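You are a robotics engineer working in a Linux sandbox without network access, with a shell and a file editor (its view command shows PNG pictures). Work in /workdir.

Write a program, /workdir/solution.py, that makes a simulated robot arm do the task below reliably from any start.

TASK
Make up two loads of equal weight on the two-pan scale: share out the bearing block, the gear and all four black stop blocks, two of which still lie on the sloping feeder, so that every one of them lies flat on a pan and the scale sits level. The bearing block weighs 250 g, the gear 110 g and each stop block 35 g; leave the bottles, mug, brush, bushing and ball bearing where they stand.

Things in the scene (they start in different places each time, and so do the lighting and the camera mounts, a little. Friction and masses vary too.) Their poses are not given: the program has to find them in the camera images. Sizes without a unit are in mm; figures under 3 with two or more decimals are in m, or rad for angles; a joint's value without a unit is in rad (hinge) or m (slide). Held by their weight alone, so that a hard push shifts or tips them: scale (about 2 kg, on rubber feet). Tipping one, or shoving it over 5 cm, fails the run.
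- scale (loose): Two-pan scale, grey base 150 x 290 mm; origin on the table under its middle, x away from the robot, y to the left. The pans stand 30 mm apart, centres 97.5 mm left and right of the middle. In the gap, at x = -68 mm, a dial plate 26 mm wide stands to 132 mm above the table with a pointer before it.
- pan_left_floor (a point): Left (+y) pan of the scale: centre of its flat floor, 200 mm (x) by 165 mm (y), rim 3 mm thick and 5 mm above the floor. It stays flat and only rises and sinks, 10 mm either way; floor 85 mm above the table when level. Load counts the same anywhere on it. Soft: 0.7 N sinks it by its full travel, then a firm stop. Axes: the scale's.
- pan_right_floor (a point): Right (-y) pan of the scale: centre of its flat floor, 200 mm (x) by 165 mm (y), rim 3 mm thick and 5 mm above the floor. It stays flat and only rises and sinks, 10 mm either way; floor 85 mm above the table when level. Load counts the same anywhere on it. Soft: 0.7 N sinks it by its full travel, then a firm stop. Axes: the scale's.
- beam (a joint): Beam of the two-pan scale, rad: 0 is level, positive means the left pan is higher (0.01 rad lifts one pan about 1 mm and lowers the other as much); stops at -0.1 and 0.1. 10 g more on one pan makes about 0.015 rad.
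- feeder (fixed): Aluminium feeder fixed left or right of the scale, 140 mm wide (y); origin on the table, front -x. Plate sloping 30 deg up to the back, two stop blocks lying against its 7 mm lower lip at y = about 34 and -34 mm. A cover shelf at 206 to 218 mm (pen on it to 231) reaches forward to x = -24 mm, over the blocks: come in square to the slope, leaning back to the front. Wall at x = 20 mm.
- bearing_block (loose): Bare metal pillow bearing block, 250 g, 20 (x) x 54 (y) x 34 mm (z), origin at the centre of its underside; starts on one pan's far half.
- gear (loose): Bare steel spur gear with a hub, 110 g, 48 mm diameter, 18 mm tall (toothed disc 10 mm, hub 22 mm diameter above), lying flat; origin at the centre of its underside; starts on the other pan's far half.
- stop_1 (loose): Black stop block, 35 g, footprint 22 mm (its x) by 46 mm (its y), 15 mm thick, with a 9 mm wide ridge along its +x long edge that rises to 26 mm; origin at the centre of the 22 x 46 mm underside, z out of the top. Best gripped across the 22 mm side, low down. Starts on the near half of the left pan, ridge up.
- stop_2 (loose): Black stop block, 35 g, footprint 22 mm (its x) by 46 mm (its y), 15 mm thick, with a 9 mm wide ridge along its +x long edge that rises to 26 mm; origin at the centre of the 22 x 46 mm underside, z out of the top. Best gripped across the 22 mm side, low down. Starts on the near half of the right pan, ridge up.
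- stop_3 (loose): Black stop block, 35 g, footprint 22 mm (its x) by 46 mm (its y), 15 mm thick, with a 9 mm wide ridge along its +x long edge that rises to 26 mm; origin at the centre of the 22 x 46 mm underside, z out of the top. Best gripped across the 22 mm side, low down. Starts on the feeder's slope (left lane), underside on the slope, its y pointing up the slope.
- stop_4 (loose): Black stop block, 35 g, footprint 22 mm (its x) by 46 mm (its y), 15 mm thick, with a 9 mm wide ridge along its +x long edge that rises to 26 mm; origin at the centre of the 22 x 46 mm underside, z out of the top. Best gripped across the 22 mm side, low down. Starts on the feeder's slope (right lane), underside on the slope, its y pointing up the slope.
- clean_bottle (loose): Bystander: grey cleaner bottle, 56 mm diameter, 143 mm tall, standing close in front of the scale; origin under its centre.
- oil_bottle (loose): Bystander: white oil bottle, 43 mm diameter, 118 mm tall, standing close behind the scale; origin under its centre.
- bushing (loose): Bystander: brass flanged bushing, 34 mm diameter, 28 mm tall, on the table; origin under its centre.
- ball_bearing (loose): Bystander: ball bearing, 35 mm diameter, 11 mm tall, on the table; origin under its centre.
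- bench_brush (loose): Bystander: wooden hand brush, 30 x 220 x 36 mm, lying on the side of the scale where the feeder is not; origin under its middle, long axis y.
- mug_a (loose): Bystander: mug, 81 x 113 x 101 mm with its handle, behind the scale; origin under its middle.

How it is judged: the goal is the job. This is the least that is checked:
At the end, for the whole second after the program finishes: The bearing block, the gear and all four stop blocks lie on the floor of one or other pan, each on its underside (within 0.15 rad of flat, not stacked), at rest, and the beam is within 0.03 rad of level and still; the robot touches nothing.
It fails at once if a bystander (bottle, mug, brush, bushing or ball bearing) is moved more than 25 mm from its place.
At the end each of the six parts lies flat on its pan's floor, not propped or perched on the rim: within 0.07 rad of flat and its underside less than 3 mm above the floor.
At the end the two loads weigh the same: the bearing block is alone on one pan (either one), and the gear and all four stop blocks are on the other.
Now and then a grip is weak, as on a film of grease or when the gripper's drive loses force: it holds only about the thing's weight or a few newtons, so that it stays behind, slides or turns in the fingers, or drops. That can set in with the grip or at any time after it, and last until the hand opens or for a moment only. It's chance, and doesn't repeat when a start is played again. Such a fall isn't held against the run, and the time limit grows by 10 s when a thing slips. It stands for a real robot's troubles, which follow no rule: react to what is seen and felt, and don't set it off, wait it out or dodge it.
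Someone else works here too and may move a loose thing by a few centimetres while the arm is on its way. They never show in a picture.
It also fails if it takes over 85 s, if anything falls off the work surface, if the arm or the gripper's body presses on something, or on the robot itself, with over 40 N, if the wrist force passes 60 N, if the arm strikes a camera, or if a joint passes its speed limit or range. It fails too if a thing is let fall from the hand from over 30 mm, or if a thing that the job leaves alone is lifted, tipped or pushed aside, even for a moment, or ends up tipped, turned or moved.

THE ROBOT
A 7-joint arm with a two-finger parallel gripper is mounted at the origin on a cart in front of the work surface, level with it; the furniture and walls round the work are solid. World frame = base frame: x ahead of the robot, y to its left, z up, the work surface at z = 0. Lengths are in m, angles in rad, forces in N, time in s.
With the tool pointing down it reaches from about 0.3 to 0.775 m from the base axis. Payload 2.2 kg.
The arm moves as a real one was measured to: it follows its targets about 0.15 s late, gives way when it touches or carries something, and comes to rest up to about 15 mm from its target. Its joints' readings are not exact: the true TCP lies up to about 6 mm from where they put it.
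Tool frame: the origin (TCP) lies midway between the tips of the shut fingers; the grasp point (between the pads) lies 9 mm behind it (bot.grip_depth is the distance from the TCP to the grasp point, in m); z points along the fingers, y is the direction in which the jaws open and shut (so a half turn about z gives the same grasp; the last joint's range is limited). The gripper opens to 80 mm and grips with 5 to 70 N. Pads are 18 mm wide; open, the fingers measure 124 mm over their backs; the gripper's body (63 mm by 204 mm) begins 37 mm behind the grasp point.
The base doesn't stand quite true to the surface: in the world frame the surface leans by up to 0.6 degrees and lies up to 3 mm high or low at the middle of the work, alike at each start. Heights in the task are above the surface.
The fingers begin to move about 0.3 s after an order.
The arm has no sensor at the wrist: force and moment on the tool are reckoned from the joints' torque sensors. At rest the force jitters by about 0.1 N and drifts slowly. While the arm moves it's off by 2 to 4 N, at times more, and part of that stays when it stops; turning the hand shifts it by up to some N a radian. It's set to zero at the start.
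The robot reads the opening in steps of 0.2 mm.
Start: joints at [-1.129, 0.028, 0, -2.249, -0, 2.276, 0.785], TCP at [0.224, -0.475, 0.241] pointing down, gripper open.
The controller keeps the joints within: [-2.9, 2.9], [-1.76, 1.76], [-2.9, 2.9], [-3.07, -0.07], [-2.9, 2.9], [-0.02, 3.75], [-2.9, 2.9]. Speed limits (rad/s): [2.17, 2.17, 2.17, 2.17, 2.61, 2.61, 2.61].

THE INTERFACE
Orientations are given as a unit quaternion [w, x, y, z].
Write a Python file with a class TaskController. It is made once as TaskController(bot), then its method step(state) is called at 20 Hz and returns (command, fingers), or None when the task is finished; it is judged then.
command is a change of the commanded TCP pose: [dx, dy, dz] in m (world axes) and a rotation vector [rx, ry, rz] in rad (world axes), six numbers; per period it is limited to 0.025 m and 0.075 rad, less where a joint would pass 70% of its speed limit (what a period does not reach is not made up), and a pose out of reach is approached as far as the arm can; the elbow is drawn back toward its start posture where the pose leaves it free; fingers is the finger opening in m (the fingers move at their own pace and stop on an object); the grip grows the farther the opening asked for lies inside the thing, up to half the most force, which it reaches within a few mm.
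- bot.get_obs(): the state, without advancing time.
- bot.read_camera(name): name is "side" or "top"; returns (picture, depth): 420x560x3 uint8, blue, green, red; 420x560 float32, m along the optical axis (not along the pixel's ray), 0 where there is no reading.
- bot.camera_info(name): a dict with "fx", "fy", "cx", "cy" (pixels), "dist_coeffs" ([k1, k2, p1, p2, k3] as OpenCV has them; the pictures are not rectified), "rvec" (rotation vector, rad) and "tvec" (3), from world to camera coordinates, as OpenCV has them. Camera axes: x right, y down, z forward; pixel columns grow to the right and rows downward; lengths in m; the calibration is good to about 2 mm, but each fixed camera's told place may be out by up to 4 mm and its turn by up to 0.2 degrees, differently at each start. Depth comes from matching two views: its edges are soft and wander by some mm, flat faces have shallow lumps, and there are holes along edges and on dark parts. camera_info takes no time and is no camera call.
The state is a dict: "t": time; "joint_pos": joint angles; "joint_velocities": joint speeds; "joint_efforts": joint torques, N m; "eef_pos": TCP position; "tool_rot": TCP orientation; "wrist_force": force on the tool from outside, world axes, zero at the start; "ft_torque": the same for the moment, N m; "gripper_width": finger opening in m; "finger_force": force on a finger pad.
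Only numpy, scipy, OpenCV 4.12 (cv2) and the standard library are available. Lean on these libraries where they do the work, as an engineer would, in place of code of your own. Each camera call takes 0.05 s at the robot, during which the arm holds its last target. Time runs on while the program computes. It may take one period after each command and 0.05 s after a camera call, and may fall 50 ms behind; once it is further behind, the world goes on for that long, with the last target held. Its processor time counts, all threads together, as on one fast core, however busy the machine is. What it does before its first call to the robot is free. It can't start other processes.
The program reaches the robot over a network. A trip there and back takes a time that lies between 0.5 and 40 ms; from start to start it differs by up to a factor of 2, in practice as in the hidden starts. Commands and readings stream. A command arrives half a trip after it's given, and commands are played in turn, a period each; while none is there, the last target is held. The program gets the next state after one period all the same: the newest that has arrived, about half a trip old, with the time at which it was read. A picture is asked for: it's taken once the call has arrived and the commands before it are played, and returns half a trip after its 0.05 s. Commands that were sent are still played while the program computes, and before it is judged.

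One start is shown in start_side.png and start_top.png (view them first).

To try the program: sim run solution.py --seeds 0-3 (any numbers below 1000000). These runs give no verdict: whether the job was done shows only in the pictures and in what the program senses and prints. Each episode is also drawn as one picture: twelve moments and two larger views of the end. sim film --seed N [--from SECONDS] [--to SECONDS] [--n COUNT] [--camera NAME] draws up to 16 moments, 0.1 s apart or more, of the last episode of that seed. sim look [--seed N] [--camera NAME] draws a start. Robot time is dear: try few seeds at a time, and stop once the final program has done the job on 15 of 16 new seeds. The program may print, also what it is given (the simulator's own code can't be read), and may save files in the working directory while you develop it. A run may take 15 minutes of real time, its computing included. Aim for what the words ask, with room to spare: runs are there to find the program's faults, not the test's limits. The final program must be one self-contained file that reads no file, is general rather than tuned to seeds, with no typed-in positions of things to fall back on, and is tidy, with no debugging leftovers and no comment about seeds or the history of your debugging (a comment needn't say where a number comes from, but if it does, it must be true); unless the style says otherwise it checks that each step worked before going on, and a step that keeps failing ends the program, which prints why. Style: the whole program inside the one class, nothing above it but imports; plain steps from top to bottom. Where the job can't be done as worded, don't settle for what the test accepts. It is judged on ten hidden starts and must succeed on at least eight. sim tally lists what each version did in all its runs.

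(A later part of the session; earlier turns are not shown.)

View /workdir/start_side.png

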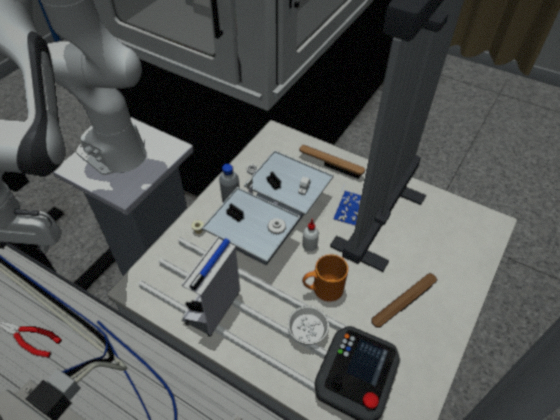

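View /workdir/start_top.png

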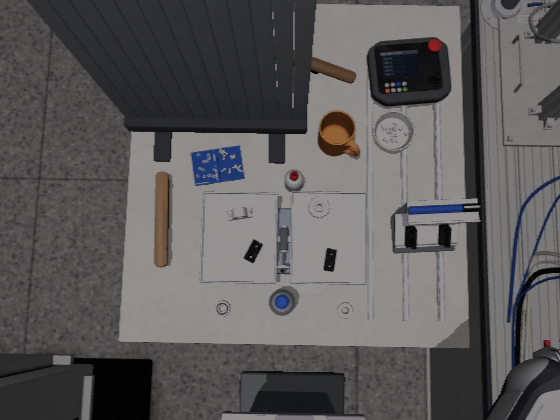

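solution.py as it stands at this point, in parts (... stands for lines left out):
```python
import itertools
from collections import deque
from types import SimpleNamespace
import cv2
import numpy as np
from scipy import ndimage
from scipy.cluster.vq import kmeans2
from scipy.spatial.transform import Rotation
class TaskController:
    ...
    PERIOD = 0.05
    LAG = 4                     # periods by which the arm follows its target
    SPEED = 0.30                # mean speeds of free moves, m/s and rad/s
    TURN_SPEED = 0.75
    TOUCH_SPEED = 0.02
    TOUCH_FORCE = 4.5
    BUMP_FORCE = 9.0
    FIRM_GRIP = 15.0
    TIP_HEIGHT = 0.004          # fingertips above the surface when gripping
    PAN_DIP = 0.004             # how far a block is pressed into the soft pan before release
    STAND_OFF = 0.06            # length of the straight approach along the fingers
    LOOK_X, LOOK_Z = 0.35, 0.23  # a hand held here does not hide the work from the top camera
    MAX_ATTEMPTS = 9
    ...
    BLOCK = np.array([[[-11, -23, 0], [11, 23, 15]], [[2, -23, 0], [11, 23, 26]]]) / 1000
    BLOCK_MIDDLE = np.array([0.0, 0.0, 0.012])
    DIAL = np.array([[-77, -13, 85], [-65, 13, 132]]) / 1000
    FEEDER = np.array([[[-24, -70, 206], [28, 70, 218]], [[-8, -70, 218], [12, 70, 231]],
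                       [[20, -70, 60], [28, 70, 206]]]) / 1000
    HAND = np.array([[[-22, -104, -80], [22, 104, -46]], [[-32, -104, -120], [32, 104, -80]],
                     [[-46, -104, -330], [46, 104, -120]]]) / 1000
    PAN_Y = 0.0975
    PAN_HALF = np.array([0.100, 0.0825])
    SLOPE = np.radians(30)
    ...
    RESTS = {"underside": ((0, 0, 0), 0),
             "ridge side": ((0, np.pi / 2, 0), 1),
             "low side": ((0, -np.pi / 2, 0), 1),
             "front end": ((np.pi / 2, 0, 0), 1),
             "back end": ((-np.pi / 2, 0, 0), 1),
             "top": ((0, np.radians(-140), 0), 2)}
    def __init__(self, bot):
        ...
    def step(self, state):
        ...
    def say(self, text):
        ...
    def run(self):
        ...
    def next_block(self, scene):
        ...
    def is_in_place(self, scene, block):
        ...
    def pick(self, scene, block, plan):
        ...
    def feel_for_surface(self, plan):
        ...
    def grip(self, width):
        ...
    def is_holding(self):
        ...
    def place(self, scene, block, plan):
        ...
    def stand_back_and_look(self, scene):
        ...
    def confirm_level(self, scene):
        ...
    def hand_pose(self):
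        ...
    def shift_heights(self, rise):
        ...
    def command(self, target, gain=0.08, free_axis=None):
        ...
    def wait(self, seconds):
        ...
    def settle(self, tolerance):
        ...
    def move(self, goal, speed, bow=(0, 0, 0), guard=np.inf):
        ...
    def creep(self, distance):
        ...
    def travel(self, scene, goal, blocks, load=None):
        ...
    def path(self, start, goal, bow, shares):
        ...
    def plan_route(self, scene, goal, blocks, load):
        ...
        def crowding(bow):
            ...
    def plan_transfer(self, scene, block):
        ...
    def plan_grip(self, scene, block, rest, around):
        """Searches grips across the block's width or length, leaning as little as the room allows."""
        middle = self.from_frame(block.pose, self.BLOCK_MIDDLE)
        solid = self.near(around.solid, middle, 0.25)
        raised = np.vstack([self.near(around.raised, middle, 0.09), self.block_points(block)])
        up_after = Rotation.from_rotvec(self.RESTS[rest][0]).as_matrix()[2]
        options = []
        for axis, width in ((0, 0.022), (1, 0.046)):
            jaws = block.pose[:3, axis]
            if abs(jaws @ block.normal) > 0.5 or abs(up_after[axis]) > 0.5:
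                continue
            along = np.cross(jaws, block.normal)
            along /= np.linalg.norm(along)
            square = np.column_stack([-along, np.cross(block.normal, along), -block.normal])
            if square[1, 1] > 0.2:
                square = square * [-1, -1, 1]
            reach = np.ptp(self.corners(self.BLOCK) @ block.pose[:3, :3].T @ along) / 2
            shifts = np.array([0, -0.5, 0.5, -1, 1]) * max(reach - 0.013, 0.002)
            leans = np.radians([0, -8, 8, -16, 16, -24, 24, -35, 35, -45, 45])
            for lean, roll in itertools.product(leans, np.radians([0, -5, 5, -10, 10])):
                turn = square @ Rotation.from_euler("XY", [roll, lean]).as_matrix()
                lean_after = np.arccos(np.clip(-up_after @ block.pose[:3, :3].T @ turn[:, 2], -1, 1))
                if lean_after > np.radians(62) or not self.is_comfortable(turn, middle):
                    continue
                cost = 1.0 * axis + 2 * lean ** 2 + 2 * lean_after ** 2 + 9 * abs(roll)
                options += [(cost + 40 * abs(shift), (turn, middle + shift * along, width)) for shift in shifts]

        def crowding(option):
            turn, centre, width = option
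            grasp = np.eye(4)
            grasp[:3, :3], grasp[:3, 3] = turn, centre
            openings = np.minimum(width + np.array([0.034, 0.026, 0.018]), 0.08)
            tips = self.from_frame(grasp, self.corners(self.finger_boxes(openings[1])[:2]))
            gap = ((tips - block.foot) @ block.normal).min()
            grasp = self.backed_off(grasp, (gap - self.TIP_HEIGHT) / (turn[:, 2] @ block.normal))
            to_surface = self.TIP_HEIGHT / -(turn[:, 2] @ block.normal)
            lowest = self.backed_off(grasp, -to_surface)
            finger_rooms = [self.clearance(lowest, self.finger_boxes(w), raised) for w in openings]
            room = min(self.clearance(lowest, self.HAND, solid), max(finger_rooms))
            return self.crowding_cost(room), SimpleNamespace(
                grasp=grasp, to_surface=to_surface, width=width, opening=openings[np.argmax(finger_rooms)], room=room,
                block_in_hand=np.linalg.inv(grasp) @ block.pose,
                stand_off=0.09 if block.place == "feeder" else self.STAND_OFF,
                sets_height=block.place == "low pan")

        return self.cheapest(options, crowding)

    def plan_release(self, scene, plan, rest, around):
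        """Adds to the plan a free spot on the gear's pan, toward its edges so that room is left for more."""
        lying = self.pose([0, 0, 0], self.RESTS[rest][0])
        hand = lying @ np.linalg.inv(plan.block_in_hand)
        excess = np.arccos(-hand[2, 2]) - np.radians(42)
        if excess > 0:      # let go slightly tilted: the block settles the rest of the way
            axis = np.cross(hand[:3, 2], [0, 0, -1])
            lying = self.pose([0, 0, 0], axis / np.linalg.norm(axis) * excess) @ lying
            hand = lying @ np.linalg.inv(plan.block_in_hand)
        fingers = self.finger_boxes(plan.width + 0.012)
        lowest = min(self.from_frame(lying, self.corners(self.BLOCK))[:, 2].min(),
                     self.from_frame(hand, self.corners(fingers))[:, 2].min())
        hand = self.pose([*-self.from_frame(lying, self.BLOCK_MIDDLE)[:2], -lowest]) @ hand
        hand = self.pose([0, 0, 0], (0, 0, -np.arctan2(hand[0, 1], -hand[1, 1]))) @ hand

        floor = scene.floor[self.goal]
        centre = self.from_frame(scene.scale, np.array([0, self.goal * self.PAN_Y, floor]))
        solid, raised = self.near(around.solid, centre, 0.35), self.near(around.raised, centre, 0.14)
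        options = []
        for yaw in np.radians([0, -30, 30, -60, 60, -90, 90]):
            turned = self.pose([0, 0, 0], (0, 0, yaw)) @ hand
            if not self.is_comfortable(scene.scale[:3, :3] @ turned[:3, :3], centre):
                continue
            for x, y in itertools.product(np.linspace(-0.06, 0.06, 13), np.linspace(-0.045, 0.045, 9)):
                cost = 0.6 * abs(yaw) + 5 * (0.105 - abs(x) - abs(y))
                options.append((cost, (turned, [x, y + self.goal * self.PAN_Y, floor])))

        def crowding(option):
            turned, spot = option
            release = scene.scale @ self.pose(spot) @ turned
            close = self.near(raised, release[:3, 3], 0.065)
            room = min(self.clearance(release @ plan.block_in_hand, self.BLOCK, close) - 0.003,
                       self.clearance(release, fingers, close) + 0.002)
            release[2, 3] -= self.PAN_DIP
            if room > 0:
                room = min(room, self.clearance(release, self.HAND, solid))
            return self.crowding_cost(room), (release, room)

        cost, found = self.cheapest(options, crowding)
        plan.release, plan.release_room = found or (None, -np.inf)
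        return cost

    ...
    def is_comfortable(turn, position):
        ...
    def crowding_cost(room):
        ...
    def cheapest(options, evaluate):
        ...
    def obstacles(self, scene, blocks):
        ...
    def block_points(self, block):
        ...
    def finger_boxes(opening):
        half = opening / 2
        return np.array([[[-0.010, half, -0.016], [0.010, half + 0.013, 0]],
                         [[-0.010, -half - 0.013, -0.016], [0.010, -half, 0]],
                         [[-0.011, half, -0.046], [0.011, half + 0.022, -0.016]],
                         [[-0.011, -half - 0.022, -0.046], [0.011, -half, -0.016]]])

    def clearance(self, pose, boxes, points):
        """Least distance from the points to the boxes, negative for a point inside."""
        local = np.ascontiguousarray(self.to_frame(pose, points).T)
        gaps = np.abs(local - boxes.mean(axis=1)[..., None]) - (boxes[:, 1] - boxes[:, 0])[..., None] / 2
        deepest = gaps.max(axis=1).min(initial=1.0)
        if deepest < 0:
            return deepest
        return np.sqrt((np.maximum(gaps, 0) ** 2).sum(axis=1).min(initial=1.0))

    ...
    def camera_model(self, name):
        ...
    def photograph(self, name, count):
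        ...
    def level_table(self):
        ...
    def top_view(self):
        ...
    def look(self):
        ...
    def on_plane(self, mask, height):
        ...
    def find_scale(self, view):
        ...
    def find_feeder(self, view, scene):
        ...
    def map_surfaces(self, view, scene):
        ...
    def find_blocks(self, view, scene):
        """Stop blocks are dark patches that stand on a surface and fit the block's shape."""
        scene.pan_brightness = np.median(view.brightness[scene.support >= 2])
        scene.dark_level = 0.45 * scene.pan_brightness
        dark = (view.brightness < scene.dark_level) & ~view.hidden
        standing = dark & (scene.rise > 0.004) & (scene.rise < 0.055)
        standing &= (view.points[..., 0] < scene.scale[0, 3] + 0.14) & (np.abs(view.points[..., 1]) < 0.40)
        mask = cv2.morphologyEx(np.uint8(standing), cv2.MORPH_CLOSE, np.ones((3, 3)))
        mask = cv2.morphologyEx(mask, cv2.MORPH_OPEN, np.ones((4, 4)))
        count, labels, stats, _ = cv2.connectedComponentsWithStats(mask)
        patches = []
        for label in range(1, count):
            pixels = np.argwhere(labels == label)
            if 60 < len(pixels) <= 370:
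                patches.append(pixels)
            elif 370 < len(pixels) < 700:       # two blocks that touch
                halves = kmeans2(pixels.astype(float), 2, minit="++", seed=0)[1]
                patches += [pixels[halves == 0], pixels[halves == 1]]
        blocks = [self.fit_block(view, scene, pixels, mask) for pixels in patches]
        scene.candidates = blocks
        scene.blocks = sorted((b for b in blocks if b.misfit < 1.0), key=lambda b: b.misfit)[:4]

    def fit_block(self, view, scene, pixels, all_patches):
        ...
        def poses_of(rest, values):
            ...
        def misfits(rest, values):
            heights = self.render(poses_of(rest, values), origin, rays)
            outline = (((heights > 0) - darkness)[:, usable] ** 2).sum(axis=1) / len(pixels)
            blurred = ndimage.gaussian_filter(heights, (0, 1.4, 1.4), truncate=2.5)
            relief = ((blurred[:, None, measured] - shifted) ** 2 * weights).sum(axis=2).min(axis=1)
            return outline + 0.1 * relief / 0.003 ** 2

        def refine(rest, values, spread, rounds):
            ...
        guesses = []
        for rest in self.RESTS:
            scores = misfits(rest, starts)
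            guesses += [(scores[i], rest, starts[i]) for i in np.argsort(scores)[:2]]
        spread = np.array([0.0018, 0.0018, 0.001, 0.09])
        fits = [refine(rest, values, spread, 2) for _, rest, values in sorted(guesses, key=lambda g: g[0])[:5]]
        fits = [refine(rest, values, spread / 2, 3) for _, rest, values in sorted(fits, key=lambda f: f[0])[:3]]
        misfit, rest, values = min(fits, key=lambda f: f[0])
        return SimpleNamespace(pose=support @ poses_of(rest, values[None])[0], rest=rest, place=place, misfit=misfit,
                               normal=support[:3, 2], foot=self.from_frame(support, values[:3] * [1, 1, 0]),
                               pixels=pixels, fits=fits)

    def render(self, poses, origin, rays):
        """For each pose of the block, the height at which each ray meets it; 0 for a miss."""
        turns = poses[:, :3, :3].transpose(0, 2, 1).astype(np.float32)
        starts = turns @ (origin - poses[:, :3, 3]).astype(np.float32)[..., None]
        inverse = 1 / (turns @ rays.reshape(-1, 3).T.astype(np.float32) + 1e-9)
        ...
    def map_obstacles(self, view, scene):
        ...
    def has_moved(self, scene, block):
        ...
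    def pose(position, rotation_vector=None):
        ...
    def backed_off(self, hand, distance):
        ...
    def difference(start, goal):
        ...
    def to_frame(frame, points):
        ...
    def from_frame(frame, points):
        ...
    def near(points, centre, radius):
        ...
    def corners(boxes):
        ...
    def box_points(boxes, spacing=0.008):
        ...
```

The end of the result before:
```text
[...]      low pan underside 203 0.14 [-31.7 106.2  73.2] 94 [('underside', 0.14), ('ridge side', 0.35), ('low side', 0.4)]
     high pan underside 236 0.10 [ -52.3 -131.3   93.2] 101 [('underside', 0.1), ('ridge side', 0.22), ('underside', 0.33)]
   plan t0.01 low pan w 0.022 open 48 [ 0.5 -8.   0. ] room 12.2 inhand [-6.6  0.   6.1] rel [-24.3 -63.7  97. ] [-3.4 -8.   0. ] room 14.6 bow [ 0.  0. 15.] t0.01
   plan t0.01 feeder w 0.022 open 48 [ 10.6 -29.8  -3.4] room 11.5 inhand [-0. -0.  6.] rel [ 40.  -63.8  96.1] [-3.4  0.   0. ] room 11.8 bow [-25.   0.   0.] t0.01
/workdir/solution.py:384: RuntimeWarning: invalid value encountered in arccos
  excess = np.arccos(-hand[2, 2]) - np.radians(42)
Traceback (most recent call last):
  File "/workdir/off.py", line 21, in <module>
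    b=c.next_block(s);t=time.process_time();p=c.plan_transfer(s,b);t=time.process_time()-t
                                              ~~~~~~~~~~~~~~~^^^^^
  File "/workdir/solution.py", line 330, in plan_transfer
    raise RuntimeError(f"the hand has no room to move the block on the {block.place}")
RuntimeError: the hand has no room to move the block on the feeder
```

```bash
cd /workdir; python3 - <<'E'
s=open('solution.py').read()
def rep(a,b):
    global s
    assert s.count(a)==1,(a,s.count(a)); s=s.replace(a,b)
a=s.index("        half = opening / 2");b=s.index("    def clearance")
s=s[:a]+'''        """The two tapering fingers in three steps each, tips first."""
        half = opening / 2
        return np.array([box for thickness, near, far in ((0.011, 0, 0.012), (0.016, 0.012, 0.026), (0.022, 0.026, 0.046))
                         for box in ([[-0.010, half, -far], [0.010, half + thickness, -near]],
                                     [[-0.010, -half - thickness, -far], [0.010, -half, -near]])])

'''+s[b:]
rep('''                options += [(cost + 40 * abs(shift), (turn, middle + shift * along, width)) for shift in shifts]
''','''                for shift, play in itertools.product(shifts, (0.032, 0.025, 0.018)):
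                    options.append((cost + 40 * abs(shift) + 20 * (0.032 - play),
                                    (turn, middle + shift * along, width, width + play)))
''')
a=s.index("            turn, centre, width = option");b=s.index("                block_in_hand=np.linalg")
s=s[:a]+'''            turn, centre, width, opening = option
            fingers, steepness = self.finger_boxes(opening), -turn[:, 2] @ block.normal
            touch = self.pose(centre)
            touch[:3, :3] = turn
            gap = ((self.from_frame(touch, self.corners(fingers[:2])) - block.foot) @ block.normal).min()
            touch = self.backed_off(touch, -gap / steepness)
            # In a rolled hand, shutting the fingers already lifts the lower tip.
            to_surface = max(self.TIP_HEIGHT - abs(turn[:, 1] @ block.normal) * opening / 2, 0.0015) / steepness
            grasp = self.backed_off(touch, to_surface)
            room = min(self.clearance(touch, self.HAND, solid), self.clearance(touch, fingers, raised))
            return self.crowding_cost(room), SimpleNamespace(
                grasp=grasp, to_surface=to_surface, width=width, opening=opening, room=room,
'''+s[b:]
rep("excess = np.arccos(-hand[2, 2]) - np.radians(42)","excess = np.arccos(min(-hand[2, 2], 1)) - np.radians(42)")
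rep("np.linspace(-0.06, 0.06, 13), np.linspace(-0.045, 0.045, 9)","np.linspace(-0.072, 0.072, 19), np.linspace(-0.056, 0.056, 15)")
rep("cost = 0.6 * abs(yaw) + 5 * (0.105 - abs(x) - abs(y))","cost = 0.4 * abs(yaw) + 12 * (0.128 - abs(x) - abs(y))")
rep("np.radians([0, -30, 30, -60, 60, -90, 90]):","np.radians([0, -20, 20, -90, 90]):")
rep('''            close = self.near(raised, release[:3, 3], 0.065)
            room = min(self.clearance(release @ plan.block_in_hand, self.BLOCK, close) - 0.003,
                       self.clearance(release, fingers, close) + 0.002)
            release[2, 3] -= self.PAN_DIP
            if room > 0:
''','''            close = self.near(raised, release[:3, 3], 0.065)
            room = min(self.clearance(release @ plan.block_in_hand, self.BLOCK, close),
                       self.clearance(release, fingers, close[close[:, 2] > floor + 0.0055]) + 0.003)
            release[2, 3] -= self.PAN_DIP
            if room > 0.002:
''')
rep('''        dark = (view.brightness < scene.dark_level) & ~view.hidden
        standing = dark & (scene.rise > 0.004) & (scene.rise < 0.055)
''','''        standing = (view.brightness < scene.dark_level) & ~view.hidden & (scene.rise > 0.004) & (scene.rise < 0.055)
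''')
rep('''        mask = cv2.morphologyEx(np.uint8(standing), cv2.MORPH_CLOSE''','''        black = np.percentile(view.brightness[standing], 40)
        standing &= view.brightness < black + 0.22 * (scene.pan_brightness - black)
        mask = cv2.morphologyEx(np.uint8(standing), cv2.MORPH_CLOSE''')
rep("(0, 1.4, 1.4)","(0, 1.7, 1.7)")
rep('''            return outline + 0.1 * relief / 0.003 ** 2
''','''            doubt = 0 if rest == "underside" else 0.15 if place == "feeder" else 0.03
            return outline + 0.1 * relief / 0.003 ** 2 + doubt
''')
rep('''        misfit, rest, values = min(fits, key=lambda f: f[0])
''','''        misfit, rest, values = min(fits, key=lambda f: f[0])
        if values[2] < 0.004:
            values[2] = 0
''')
open('solution.py','w').write(s)
E
export OMP_NUM_THREADS=1 OPENBLAS_NUM_THREADS=1; python3 off.py
```

```text
0 t0.11 scale [545.5  33.9] 6.1 [94.1 74.5] feeder [588.3 303.5] -1.3 70.7
     feeder underside 230 0.19 [-27.4  39.1  -0. ] -95 [('underside', 0.19), ('ridge side', 0.44), ('underside', 0.58)]
     feeder underside 221 0.24 [-29.2 -27.6   0. ] -93 [('underside', 0.24), ('ridge side', 0.54), ('underside', 0.66)]
     low pan underside 202 0.10 [-57.  -88.9  74.5] 96 [('underside', 0.1), ('ridge side', 0.22), ('underside', 0.31)]
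     high pan underside 217 0.09 [-52.1  72.9  94.1] 89 [('underside', 0.09), ('underside', 0.28), ('ridge side', 0.32)]
   plan t0.06 low pan w 0.022 open 54 [15.1 15.8 10.4] room 12.8 inhand [ 3.3  2.1 10.1] rel [ 63.7  41.7 100.9] [ 9.  15.8 10.4] room 13.0 bow [0. 0. 0.] t0.00
   plan t0.01 feeder w 0.022 open 54 [ -7.4 -29.9   3.1] room 12.4 inhand [-0.  0.  4.] rel [-64.  153.5  94.1] [6.1 0.  0. ] room 13.0 bow [0. 0. 0.] t0.01
   plan t0.22 feeder w 0.022 open 54 [ -6.  -22.   -7.7] room 5.7 inhand [ 1.6 -2.1  9.1] rel [-0.4 41.1 99.6] [  4.7   7.9 -10.1] room 11.0 bow [-50.   0.  15.] t0.04
1 t0.10 scale [524.3   4.7] 1.4 [95.2 75.2] feeder [601.3 302.6] -4.1 71.0
     feeder underside 208 0.21 [-28.2  38.   -0. ] -92 [('underside', 0.21), ('low side', 0.57), ('underside', 0.58)]
     feeder underside 179 0.26 [-28.1 -29.9  -0. ] -91 [('underside', 0.26), ('ridge side', 0.55), ('underside', 0.65)]
     high pan underside 198 0.17 [-35.6  62.5  95.2] 86 [('underside', 0.17), ('underside', 0.41), ('ridge side', 0.38)]
     low pan underside 195 0.15 [-56.7 -87.1  75.2] 73 [('underside', 0.15), ('underside', 0.32), ('ridge side', 0.38)]
   plan t0.05 low pan w 0.022 open 54 [-15.9  16.   -0. ] room 9.5 inhand [12.9 -0.   3.3] rel [-75.5 153.5  98. ] [ 1.4 16.  -0. ] room 13.0 bow [ 0.  0. 30.] t0.01
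   plan t0.04 feeder w 0.022 open 54 [ -6. -30.   1.] room 13.5 inhand [-0.  0.  4.] rel [ 72.  137.5  95.2] [-88.6   0.    0. ] room 17.0 bow [-50.   0.  80.] t0.03
   plan t0.17 feeder w 0.022 open 54 [ -6.6 -22.1  -8.8] room 10.1 inhand [ 6.6 -2.1  8.4] rel [-12.9 127.2 100.7] [ 20.    7.9 -10.1] room 11.3 bow [0. 0. 0.] t0.00
2 t0.10 scale [556.3   7.4] -6.5 [75.4 94.3] feeder [592.4 312.6] 1.6 70.9
     feeder underside 220 0.21 [-28.4 -27.5   0. ] -93 [('underside', 0.21), ('ridge side', 0.46), ('underside', 0.51)]
     feeder underside 224 0.21 [-30.2  41.8  -0. ] -90 [('underside', 0.21), ('low side', 0.53), ('underside', 0.55)]
     low pan underside 211 0.08 [-28.  110.2  75.4] 101 [('underside', 0.08), ('ridge side', 0.28), ('low side', 0.29)]
     high pan underside 216 0.07 [ -46.9 -123.1   94.3] 92 [('underside', 0.07), ('ridge side', 0.25), ('low side', 0.36)]
   plan t0.01 low pan w 0.022 open 54 [4.4 0.  0. ] room 15.0 inhand [0. 0. 4.] rel [  64.  -153.5   94.3] [-6.5  0.   0. ] room 13.0 bow [0. 0. 0.] t0.00
   plan t0.02 feeder w 0.022 open 54 [  1.2 -30.    0.2] room 14.2 inhand [ 0. -0.  4.] rel [ 24.  -41.5  94.3] [-6.5  0.  -0. ] room 15.5 bow [-25.   0.   0.] t0.01
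   plan t0.10 feeder w 0.022 open 54 [ -2.1 -29.9  -3.2] room 12.8 inhand [ 0.  -1.   4.9] rel [   8.  -154.1   95.3] [-6.5  0.  -5. ] room 10.0 bow [0. 0. 0.] t0.01
3 t0.09 scale [536.8   9.8] -5.3 [75.8 94.1] feeder [573.2 311.9] -5.0 70.8
     feeder underside 198 0.27 [-26.   37.9   0. ] -93 [('underside', 0.27), ('underside', 0.6), ('low side', 0.65)]
     feeder underside 198 0.25 [-28.1 -28.   -0. ] -93 [('underside', 0.25), ('underside', 0.59), ('ridge side', 0.56)]
     low pan underside 188 0.11 [-36.9  68.8  75.8] 74 [('underside', 0.11), ('ridge side', 0.25), ('underside', 0.34)]
     high pan underside 200 0.11 [-32.4 -86.9  94.1] 98 [('underside', 0.11), ('ridge side', 0.21), ('underside', 0.32)]
   plan t0.03 low pan w 0.046 open 71 [68.3  0.   0. ] room 12.4 inhand [0. 0. 4.] rel [ -72.  -145.5   94.1] [-5.3  0.   0. ] room 11.4 bow [ 0.  0. 15.] t0.00
   plan t0.02 feeder w 0.022 open 54 [ -8.2 -30.    1.6] room 11.9 inhand [ 0. -0.  4.] rel [  24.  -153.5   94.1] [-5.3  0.   0. ] room 14.4 bow [-25.   0.  15.] t0.01
   plan t0.11 feeder w 0.022 open 54 [ -8.4 -30.   -3.3] room 12.7 inhand [-0.  -1.   4.9] rel [  8.  -42.1  95.1] [-5.3  0.  -5. ] room 9.1 bow [-25.   0.  15.] t0.01
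4 t0.10 scale [536.8  28. ] -4.3 [95.  74.6] feeder [ 551.7 -283.8] -3.3 70.5
     feeder underside 219 0.31 [-28.7  29.8   0. ] -87 [('underside', 0.31), ('underside', 0.45), ('ridge side', 0.59)]
     feeder underside 255 0.20 [-30. -36.   0.] -88 [('underside', 0.2), ('underside', 0.4), ('ridge side', 0.49)]
     high pan underside 226 0.10 [-40.   93.9  95. ] 94 [('underside', 0.1), ('ridge side', 0.32), ('low side', 0.27)]
     low pan underside 191 0.14 [-30.  -92.8  74.6] 70 [('underside', 0.14), ('underside', 0.34), ('ridge side', 0.39)]
   plan t0.01 low pan w 0.022 open 54 [-24.1   0.    0. ] room 16.0 inhand [0. 0. 4.] rel [-64.  153.5  95. ] [-4.3  0.   0. ] room 13.0 bow [ 0.  0. 15.] t0.00
   plan t0.03 feeder w 0.022 open 47 [ -0.5 -30.    3.6] room 11.7 inhand [-0.   1.   4.9] rel [32.  42.1 96. ] [-4.3  0.   5. ] room 15.5 bow [-25.   0.   0.] t0.01
   plan t0.03 feeder w 0.022 open 54 [  0.  -30.    3.3] room 13.9 inhand [-0.   1.   4.9] rel [ 40.  154.1  96. ] [-4.3  0.   5. ] room 11.7 bow [-25.   0.   0.] t0.01
5 t0.10 scale [561.6  24.6] -3.0 [93.8 74. ] feeder [ 554.  -288.5] -6.2 71.2
     high pan underside 207 0.16 [-30.1 122.2  93.8] 103 [('underside', 0.16), ('ridge side', 0.38), ('low side', 0.38)]
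     feeder underside 224 0.23 [-32.   34.3   0. ] -85 [('underside', 0.23), ('underside', 0.39), ('ridge side', 0.46)]
     feeder underside 248 0.15 [-29.8 -37.1   0. ] -87 [('underside', 0.15), ('underside', 0.28), ('ridge side', 0.4)]
     low pan underside 180 0.14 [-57.9 -96.9  74. ] 74 [('underside', 0.14), ('ridge side', 0.34), ('low side', 0.43)]
   plan t0.07 low pan w 0.022 open 47 [-18.9  24.    0. ] room 11.4 inhand [14.   0.   2.6] rel [-35.8  41.5  97.8] [-3. 24.  0.] room 14.7 bow [0. 0. 0.] t0.01
   plan t0.01 feeder w 0.022 open 47 [ -2.9 -30.   -1.7] room 12.5 inhand [-0. -0.  4.] rel [64.  41.5 93.8] [-3.  0. -0.] room 13.0 bow [-50.   0.   0.] t0.04
   plan t0.07 feeder w 0.022 open 54 [ -0.  -29.9   1.9] room 13.7 inhand [-5.   1.   4.9] rel [-72.6  78.5  94.7] [87.  0.  5.] room 14.0 bow [-25.   0.  30.] t0.03
6 t0.11 scale [550.3   8.5] -2.4 [75.3 94.7] feeder [ 619.9 -285.8] -3.6 72.0
     feeder underside 210 0.23 [-31.5  30.7   0. ] -85 [('underside', 0.23), ('underside', 0.51), ('ridge side', 0.41)]
     feeder underside 250 0.21 [-30.1 -41.7   0. ] -86 [('underside', 0.21), ('underside', 0.41), ('ridge side', 0.47)]
     low pan underside 205 0.11 [-36.4  71.4  75.3] 94 [('underside', 0.11), ('ridge side', 0.34), ('low side', 0.37)]
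     high pan underside 195 0.10 [ -48.8 -104.7   94.7] 88 [('underside', 0.1), ('ridge side', 0.33), ('low side', 0.41)]
   plan t0.04 low pan w 0.022 open 54 [1.8 8.  0. ] room 15.8 inhand [1.7 0.  5.2] rel [ 15.1 -41.5  96.1] [-2.4  8.  -0. ] room 15.5 bow [0. 0. 0.] t0.01
   plan t0.05 feeder w 0.022 open 54 [  1.3 -29.9  -2.5] room 12.0 inhand [ 0. -0.  4.] rel [  24.  -145.5   94.7] [-22.4   0.    0. ] room 12.9 bow [0. 0. 0.] t0.01
   plan t0.16 feeder w 0.022 open 54 [  2.5 -29.9   6.9] room 3.2 inhand [-5.   2.1  7.9] rel [ -59.  -152.8   98.8] [-2.4  0.  10. ] room 12.7 bow [0. 0. 0.] t0.01
7 t0.11 scale [555.   27.3] -3.4 [74.8 94.1] feeder [606.4 308.1] 3.8 68.7
     feeder underside 233 0.24 [-27.9 -26.8   0. ] -89 [('underside', 0.24), ('ridge side', 0.52), ('underside', 0.55)]
     feeder underside 228 0.29 [-28.8  38.8  -0. ] -86 [('underside', 0.29), ('ridge side', 0.58), ('underside', 0.76)]
     low pan underside 200 0.15 [-30.5 106.4  74.8] 94 [('underside', 0.15), ('ridge side', 0.37), ('underside', 0.47)]
     high pan underside 218 0.10 [ -52.1 -131.2   94.1] 100 [('underside', 0.1), ('ridge side', 0.26), ('underside', 0.29)]
   plan t0.01 low pan w 0.022 open 54 [ 0.1 -8.   0. ] room 11.7 inhand [-6.6 -0.   4.5] rel [ 69.9 -41.5  95.5] [-3.4 -8.   0. ] room 13.0 bow [0. 0. 0.] t0.01
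   plan t0.02 feeder w 0.022 open 47 [  8.2 -29.9  -2.2] room 12.5 inhand [-0.  0.  4.] rel [-32.  -41.5  94.1] [-3.4  0.  -0. ] room 13.6 bow [ 0.  0. 30.] t0.03
   plan t0.07 feeder w 0.022 open 54 [  4.4 -22.   -0.3] room 10.9 inhand [ 1.7 -0.   5.2] rel [ 15.1 -81.5  95.5] [-3.4  8.  -0. ] room 12.6 bow [-25.   0.  15.] t0.02
```

```bash
cd /workdir; cat > devtail.py <<'E'

_Base=TaskController
import pickle
class _Bot:
    def __init__(s,b): s.b=b;s.shots=[]
    def camera_info(s,n): return s.b.camera_info(n)
    def read_camera(s,n):
        r=s.b.read_camera(n);s.shots.append((n,r));return r
class TaskController(_Base):
    def __init__(s,bot):
        s.log=[];s.looks=[];s.msgs=[];s.lastplan=None;s.rel=None
        super().__init__(_Bot(bot))
        s.tag='%06d'%(abs(bot.camera_info('top')['tvec'][0])*1e7%1e6)
        print('tag',s.tag)
    def step(s,st):
        try: r=super().step(st)
        except Exception:
            s.dump();raise
        s.log.append((st,s.target.copy(),s.hand_pose(),s.fingers))
        if len(s.log)>1:
            a=s.log[-2][0]
            if s.fingers==0 and a['finger_force']>15 and st['finger_force']<15: s.say('   ! force fell %.1f w %.1f z %.0f'%(st['finger_force'],st['gripper_width']*1e3,s.hand_pose()[2,3]*1e3))
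        if r is None or st['t']>84 and len(s.log)%20==0: s.dump()
        return r
    def dump(s):
        pickle.dump(dict(log=s.log,looks=s.looks,top_info=s.bot.camera_info('top'),side_info=s.bot.camera_info('side')),open('/workdir/logs/%s.pkl'%s.tag,'wb'))
    def look(s):
        s.bot.shots=[]
        try: sc=super().look()
        finally: s.looks.append((s.state,s.bot.shots));s.bot.shots=[]
        t='   floors %.1f %.1f scale %.1f %.1f |'%(sc.floor[1]*1e3,sc.floor[-1]*1e3,*sc.scale[:2,3]*1e3)
        for b in sc.candidates:
            p=s.to_frame(sc.scale,b.pose[:3,3])*1e3
            t+=' %s/%s(%.0f,%.0f,%.0f) %.2f;'%(b.place[:4],b.rest[:5],*p,b.misfit)
        if s.rel is not None:
            e=min((b.pose[:3,3]-s.rel[:3,3] for b in sc.blocks),key=np.linalg.norm);t+=' ERR %s'%np.round(e*1e3,1);s.rel=None
        s.say(t);return sc
    def plan_transfer(s,sc,b):
        p=super().plan_transfer(sc,b)
        eul=lambda P:np.round(Rotation.from_matrix(P[:3,:3]@np.diag([1,-1,-1])).as_euler('ZYX',degrees=True))
        s.say('   plan w%.0f %s room %.0f -> %s %s room %.0f'%(p.width*1e3,eul(p.grasp),p.room*1e3,np.round(s.to_frame(sc.scale,p.release[:3,3])*1e3),eul(p.release),p.release_room*1e3))
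        return p
    def place(s,sc,b,p):
        s.rel=p.release@p.block_in_hand
        s.say('   lifted w %.1f f %.1f'%(s.state['gripper_width']*1e3,s.state['finger_force']))
        yield from super().place(sc,b,p)
E
mkdir -p logs; cat solution.py devtail.py > dev.py; sim run dev.py --seeds 0-3
```

```text
seed 0: ran (49.23 s, 0.62 s of it while the program computed)
  peaks (forces smoothed over 0.04 s; joint_speed as a share of its limit): {'wrist_N': 11.2, 'joint_speed': 0.71}
  printed:
    tag 269336
      0.0 s     floors 75.3 94.3 scale 557.1 7.1 | feed/under(-20,277,56) 0.26; feed/under(-31,345,55) 0.25; low /under(-28,111,75) 0.08; high/under(-48,-123,94) 0.08;
      0.0 s     plan w22 [6. 0. 0.] room 14 -> [-32. -42.  94.] [-6.  0.  0.] room 14
      0.0 s  fetching the block lying on its underside on the low pan
      4.1 s  top 240 0 0
      4.1 s  side 159 116 0
      7.5 s  touch -2.7 offset 2.7
      9.2 s     lifted w 21.7 f 35.0
     14.9 s     floors 75.4 94.1 scale 556.5 7.4 | feed/under(-18,276,57) 0.24; feed/under(-30,345,56) 0.27; high/under(-34,-41,94) 0.10; high/under(-47,-123,94) 0.08; ERR [-2.9  0.7  3.8]
     14.9 s     plan w22 [  0. -30.   1.] room 15 -> [  64. -146.   94.] [-6.  0.  0.] room 12
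     14.9 s  fetching the block lying on its underside on the feeder
     18.0 s  top 233 193 0
     18.0 s  side 24 21 0
     21.9 s  touch -2.1 offset 2.7
     24.0 s     lifted w 22.0 f 34.2
     31.1 s     floors 80.5 89.3 scale 556.5 7.7 | high/under(63,-144,89) 0.12; feed/under(-21,277,55) 0.24; high/under(-33,-42,89) 0.09; high/under(-47,-123,89) 0.09; ERR [-1.9  1.7 -0.8]
     31.1 s     plan w22 [ -7. -30.  -6.] room 13 -> [  8. -82.  93.] [ -7.   0. -10.] room 10
     31.1 s  fetching the block lying on its underside on the feeder
     34.6 s  top 230 221 0
     34.6 s  side 110 110 0
     37.5 s  touch -2.7 offset 2.7
     39.5 s     lifted w 24.5 f 31.3
     46.2 s     floors 85.7 84.8 scale 556.7 7.3 | high/under(61,-144,85) 0.09; high/under(7,-82,85) 0.27; high/under(-34,-42,85) 0.08; high/under(-47,-123,85) 0.11; ERR [-0.2 -0.5 -0.4]
     47.6 s  beam [0.0043 0.0048 0.0044]
     47.6 s  done: four blocks lie with the gear and the scale is level
seed 1: ran (48.88 s, 0.7 s of it while the program computed)
  peaks (forces smoothed over 0.04 s; joint_speed as a share of its limit): {'wrist_N': 11.32, 'joint_speed': 0.75}
  printed:
    tag 200107
      0.0 s     floors 94.5 74.2 scale 546.0 33.6 | feed/under(51,307,57) 0.19; feed/under(41,240,56) 0.22; low /under(-58,-88,74) 0.11; high/under(-52,73,94) 0.10;
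      0.0 s     plan w22 [15. 16. 10.] room 12 -> [ 64.  42. 101.] [ 9. 16. 10.] room 13
      0.0 s  fetching the block lying on its underside on the low pan
      3.7 s  top 224 0 0
      3.7 s  side 163 0 0
      7.4 s  touch 3.3 offset -3.1
      9.1 s     lifted w 23.9 f 32.0
     15.4 s     floors 94.5 74.1 scale 545.7 33.5 | high/under(62,50,95) 0.09; feed/under(49,307,56) 0.21; feed/under(39,241,55) 0.21; high/under(-53,73,95) 0.11; ERR [-2.5  7.7  4. ]
     15.4 s     plan w22 [ -2. -30.   1.] room 12 -> [-64. 138.  95.] [6. 0. 0.] room 13
     15.4 s  fetching the block lying on its underside on the feeder
     18.3 s  top 242 234 0
     18.3 s  side 41 4 0
     22.5 s  touch 1.0 offset -3.1
     24.6 s     lifted w 21.9 f 34.8
     31.5 s     floors 91.0 77.8 scale 545.9 33.6 | high/under(63,50,91) 0.10; feed/under(42,242,55) 0.21; high/under(-52,73,91) 0.12; high/under(-68,143,91) 0.12; ERR [-4.8  4.8  0.4]
     31.5 s     plan w22 [ -3. -30.  -9.] room 8 -> [10. 41. 95.] [  6.   0. -10.] room 11
     31.5 s  fetching the block lying on its underside on the feeder
     34.5 s  top 240 230 0
     34.5 s  side 109 80 0
     37.5 s  touch -0.1 offset -3.1
     39.6 s     lifted w 24.3 f 30.4
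     46.0 s     floors 86.3 82.9 scale 545.3 33.9 | high/under(62,50,86) 0.10; high/under(-4,48,86) 0.10; high/under(-52,73,86) 0.13; high/under(-69,142,86) 0.13; ERR [-4.8  6.6 -0.6]
     47.3 s  beam [0.0174 0.017  0.0178]
     47.3 s  done: four blocks lie with the gear and the scale is level
seed 2: ran (51.49 s, 0.42 s of it while the program computed)
  peaks (forces smoothed over 0.04 s; joint_speed as a share of its limit): {'wrist_N': 10.53, 'joint_speed': 0.72}
  printed:
    tag 335499
      0.0 s     floors 76.1 94.4 scale 536.5 10.1 | feed/under(-14,341,59) 0.23; feed/under(-16,275,58) 0.18; low /under(-38,69,76) 0.11; high/under(-32,-87,94) 0.12;
      0.0 s     plan w46 [67.  0.  0.] room 12 -> [ -72. -146.   94.] [-5.  0.  0.] room 11
      0.0 s  fetching the block lying on its underside on the low pan
      4.8 s  top 225 0 0
      4.8 s  side 113 101 0
      8.3 s  touch -2.6 offset 2.6
      9.9 s     lifted w 45.8 f 35.0
     11.8 s     ! force fell 6.2 w 45.9 z 147
     16.5 s     floors 76.8 93.7 scale 536.5 9.7 | feed/under(-15,342,59) 0.24; feed/under(-17,276,58) 0.21; high/under(-32,-87,94) 0.11; high/under(-73,-144,94) 0.08; ERR [-1.3  1.1  3.3]
     16.5 s     plan w22 [ -8. -30.   2.] room 12 -> [ 48. -42.  94.] [-6.  0. -0.] room 15
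     16.5 s  fetching the block lying on its underside on the feeder
     19.9 s  top 191 163 0
     19.9 s  side 16 13 0
     23.9 s  touch -0.9 offset 2.6
     26.0 s     lifted w 21.9 f 34.3
     32.9 s     floors 81.8 88.9 scale 537.1 9.1 | high/under(40,-40,89) 0.15; feed/under(-15,277,56) 0.23; high/under(-33,-86,89) 0.11; high/under(-74,-143,89) 0.09; ERR [-6.5  2.  -0.8]
     32.9 s     plan w22 [ -6. -30.  -4.] room 12 -> [ -14. -154.   90.] [-5.  0. -5.] room 14
     32.9 s  fetching the block lying on its underside on the feeder
     36.0 s  top 207 112 0
     36.0 s  side 107 91 0
     39.8 s  touch -2.8 offset 2.6
     41.8 s     lifted w 22.5 f 33.1
     48.5 s     floors 86.9 84.1 scale 536.4 10.1 | high/under(42,-40,84) 0.12; high/under(-32,-87,84) 0.11; high/under(-29,-152,84) 0.21; high/under(-73,-145,84) 0.08; ERR [-5.5  2.8 -0.8]
     49.9 s  beam [0.0147 0.0145 0.0153]
     49.9 s  done: four blocks lie with the gear and the scale is level
seed 3: ran (50.08 s, 0.49 s of it while the program computed)
  peaks (forces smoothed over 0.04 s; joint_speed as a share of its limit): {'wrist_N': 22.83, 'joint_speed': 0.72}
  printed:
    tag 255009
      0.0 s     floors 95.2 74.9 scale 524.1 4.7 | feed/under(64,337,57) 0.20; feed/under(57,269,57) 0.33; high/under(-36,62,95) 0.15; low /under(-56,-87,75) 0.16;
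      0.0 s     plan w22 [-17.   8.   0.] room 15 -> [-57. 122.  97.] [ 1.  8. -0.] room 13
      0.0 s  fetching the block lying on its underside on the low pan
      3.3 s  top 201 0 0
      3.3 s  side 150 126 0
      7.0 s  touch 0.6 offset -0.6
      8.7 s     lifted w 21.7 f 35.0
     14.4 s     floors 95.2 74.7 scale 524.9 4.4 | feed/under(64,336,58) 0.24; feed/under(58,269,58) 0.37; high/under(-36,64,95) 0.16; high/under(-59,120,95) 0.19; ERR [-2.  -1.6  4.1]
     14.4 s     plan w22 [ -8. -30.   2.] room 13 -> [ -8. 154.  95.] [1. 0. 0.] room 13
     14.4 s  fetching the block lying on its underside on the feeder
     17.1 s  top 224 197 0
     17.1 s  side 32 32 0
     21.0 s  touch -2.6 offset -0.6
     23.1 s     lifted w 22.2 f 33.8
     29.2 s     floors 92.2 78.4 scale 524.1 4.1 | feed/under(61,269,59) 0.34; high/under(-10,150,92) 0.16; high/under(-35,63,92) 0.18; high/under(-58,119,92) 0.10; ERR [-3.4 -3.5  0.9]
     29.2 s     plan w22 [ -6. -30.  -9.] room 12 -> [ 71. 132.  96.] [-88.   0. -10.] room 13
     29.2 s  fetching the block lying on its underside on the feeder
     32.0 s  top 237 158 0
     32.0 s  side 104 104 0
     34.9 s  touch -1.2 offset -0.6
     35.7 s     ! force fell 11.1 w 21.9 z 68
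     35.9 s  the grip is weak
     38.8 s     lifted w 21.7 f 26.7
     47.2 s     floors 87.3 83.2 scale 523.8 4.3 | high/under(68,138,87) 0.16; high/under(-11,152,87) 0.16; high/under(-36,62,87) 0.16; high/under(-58,119,87) 0.09; ERR [-2.7 -0.4 -0.9]
     48.5 s  beam [0.0207 0.0209 0.0219]
     48.5 s  done: four blocks lie with the gear and the scale is level
seed 0 drawn, picture: /workdir/pics/film_13_0.png
seed 1 drawn, picture: /workdir/pics/film_13_1.png
seed 2 drawn, picture: /workdir/pics/film_13_2.png
seed 3 drawn, picture: /workdir/pics/film_13_3.png
4 run
```

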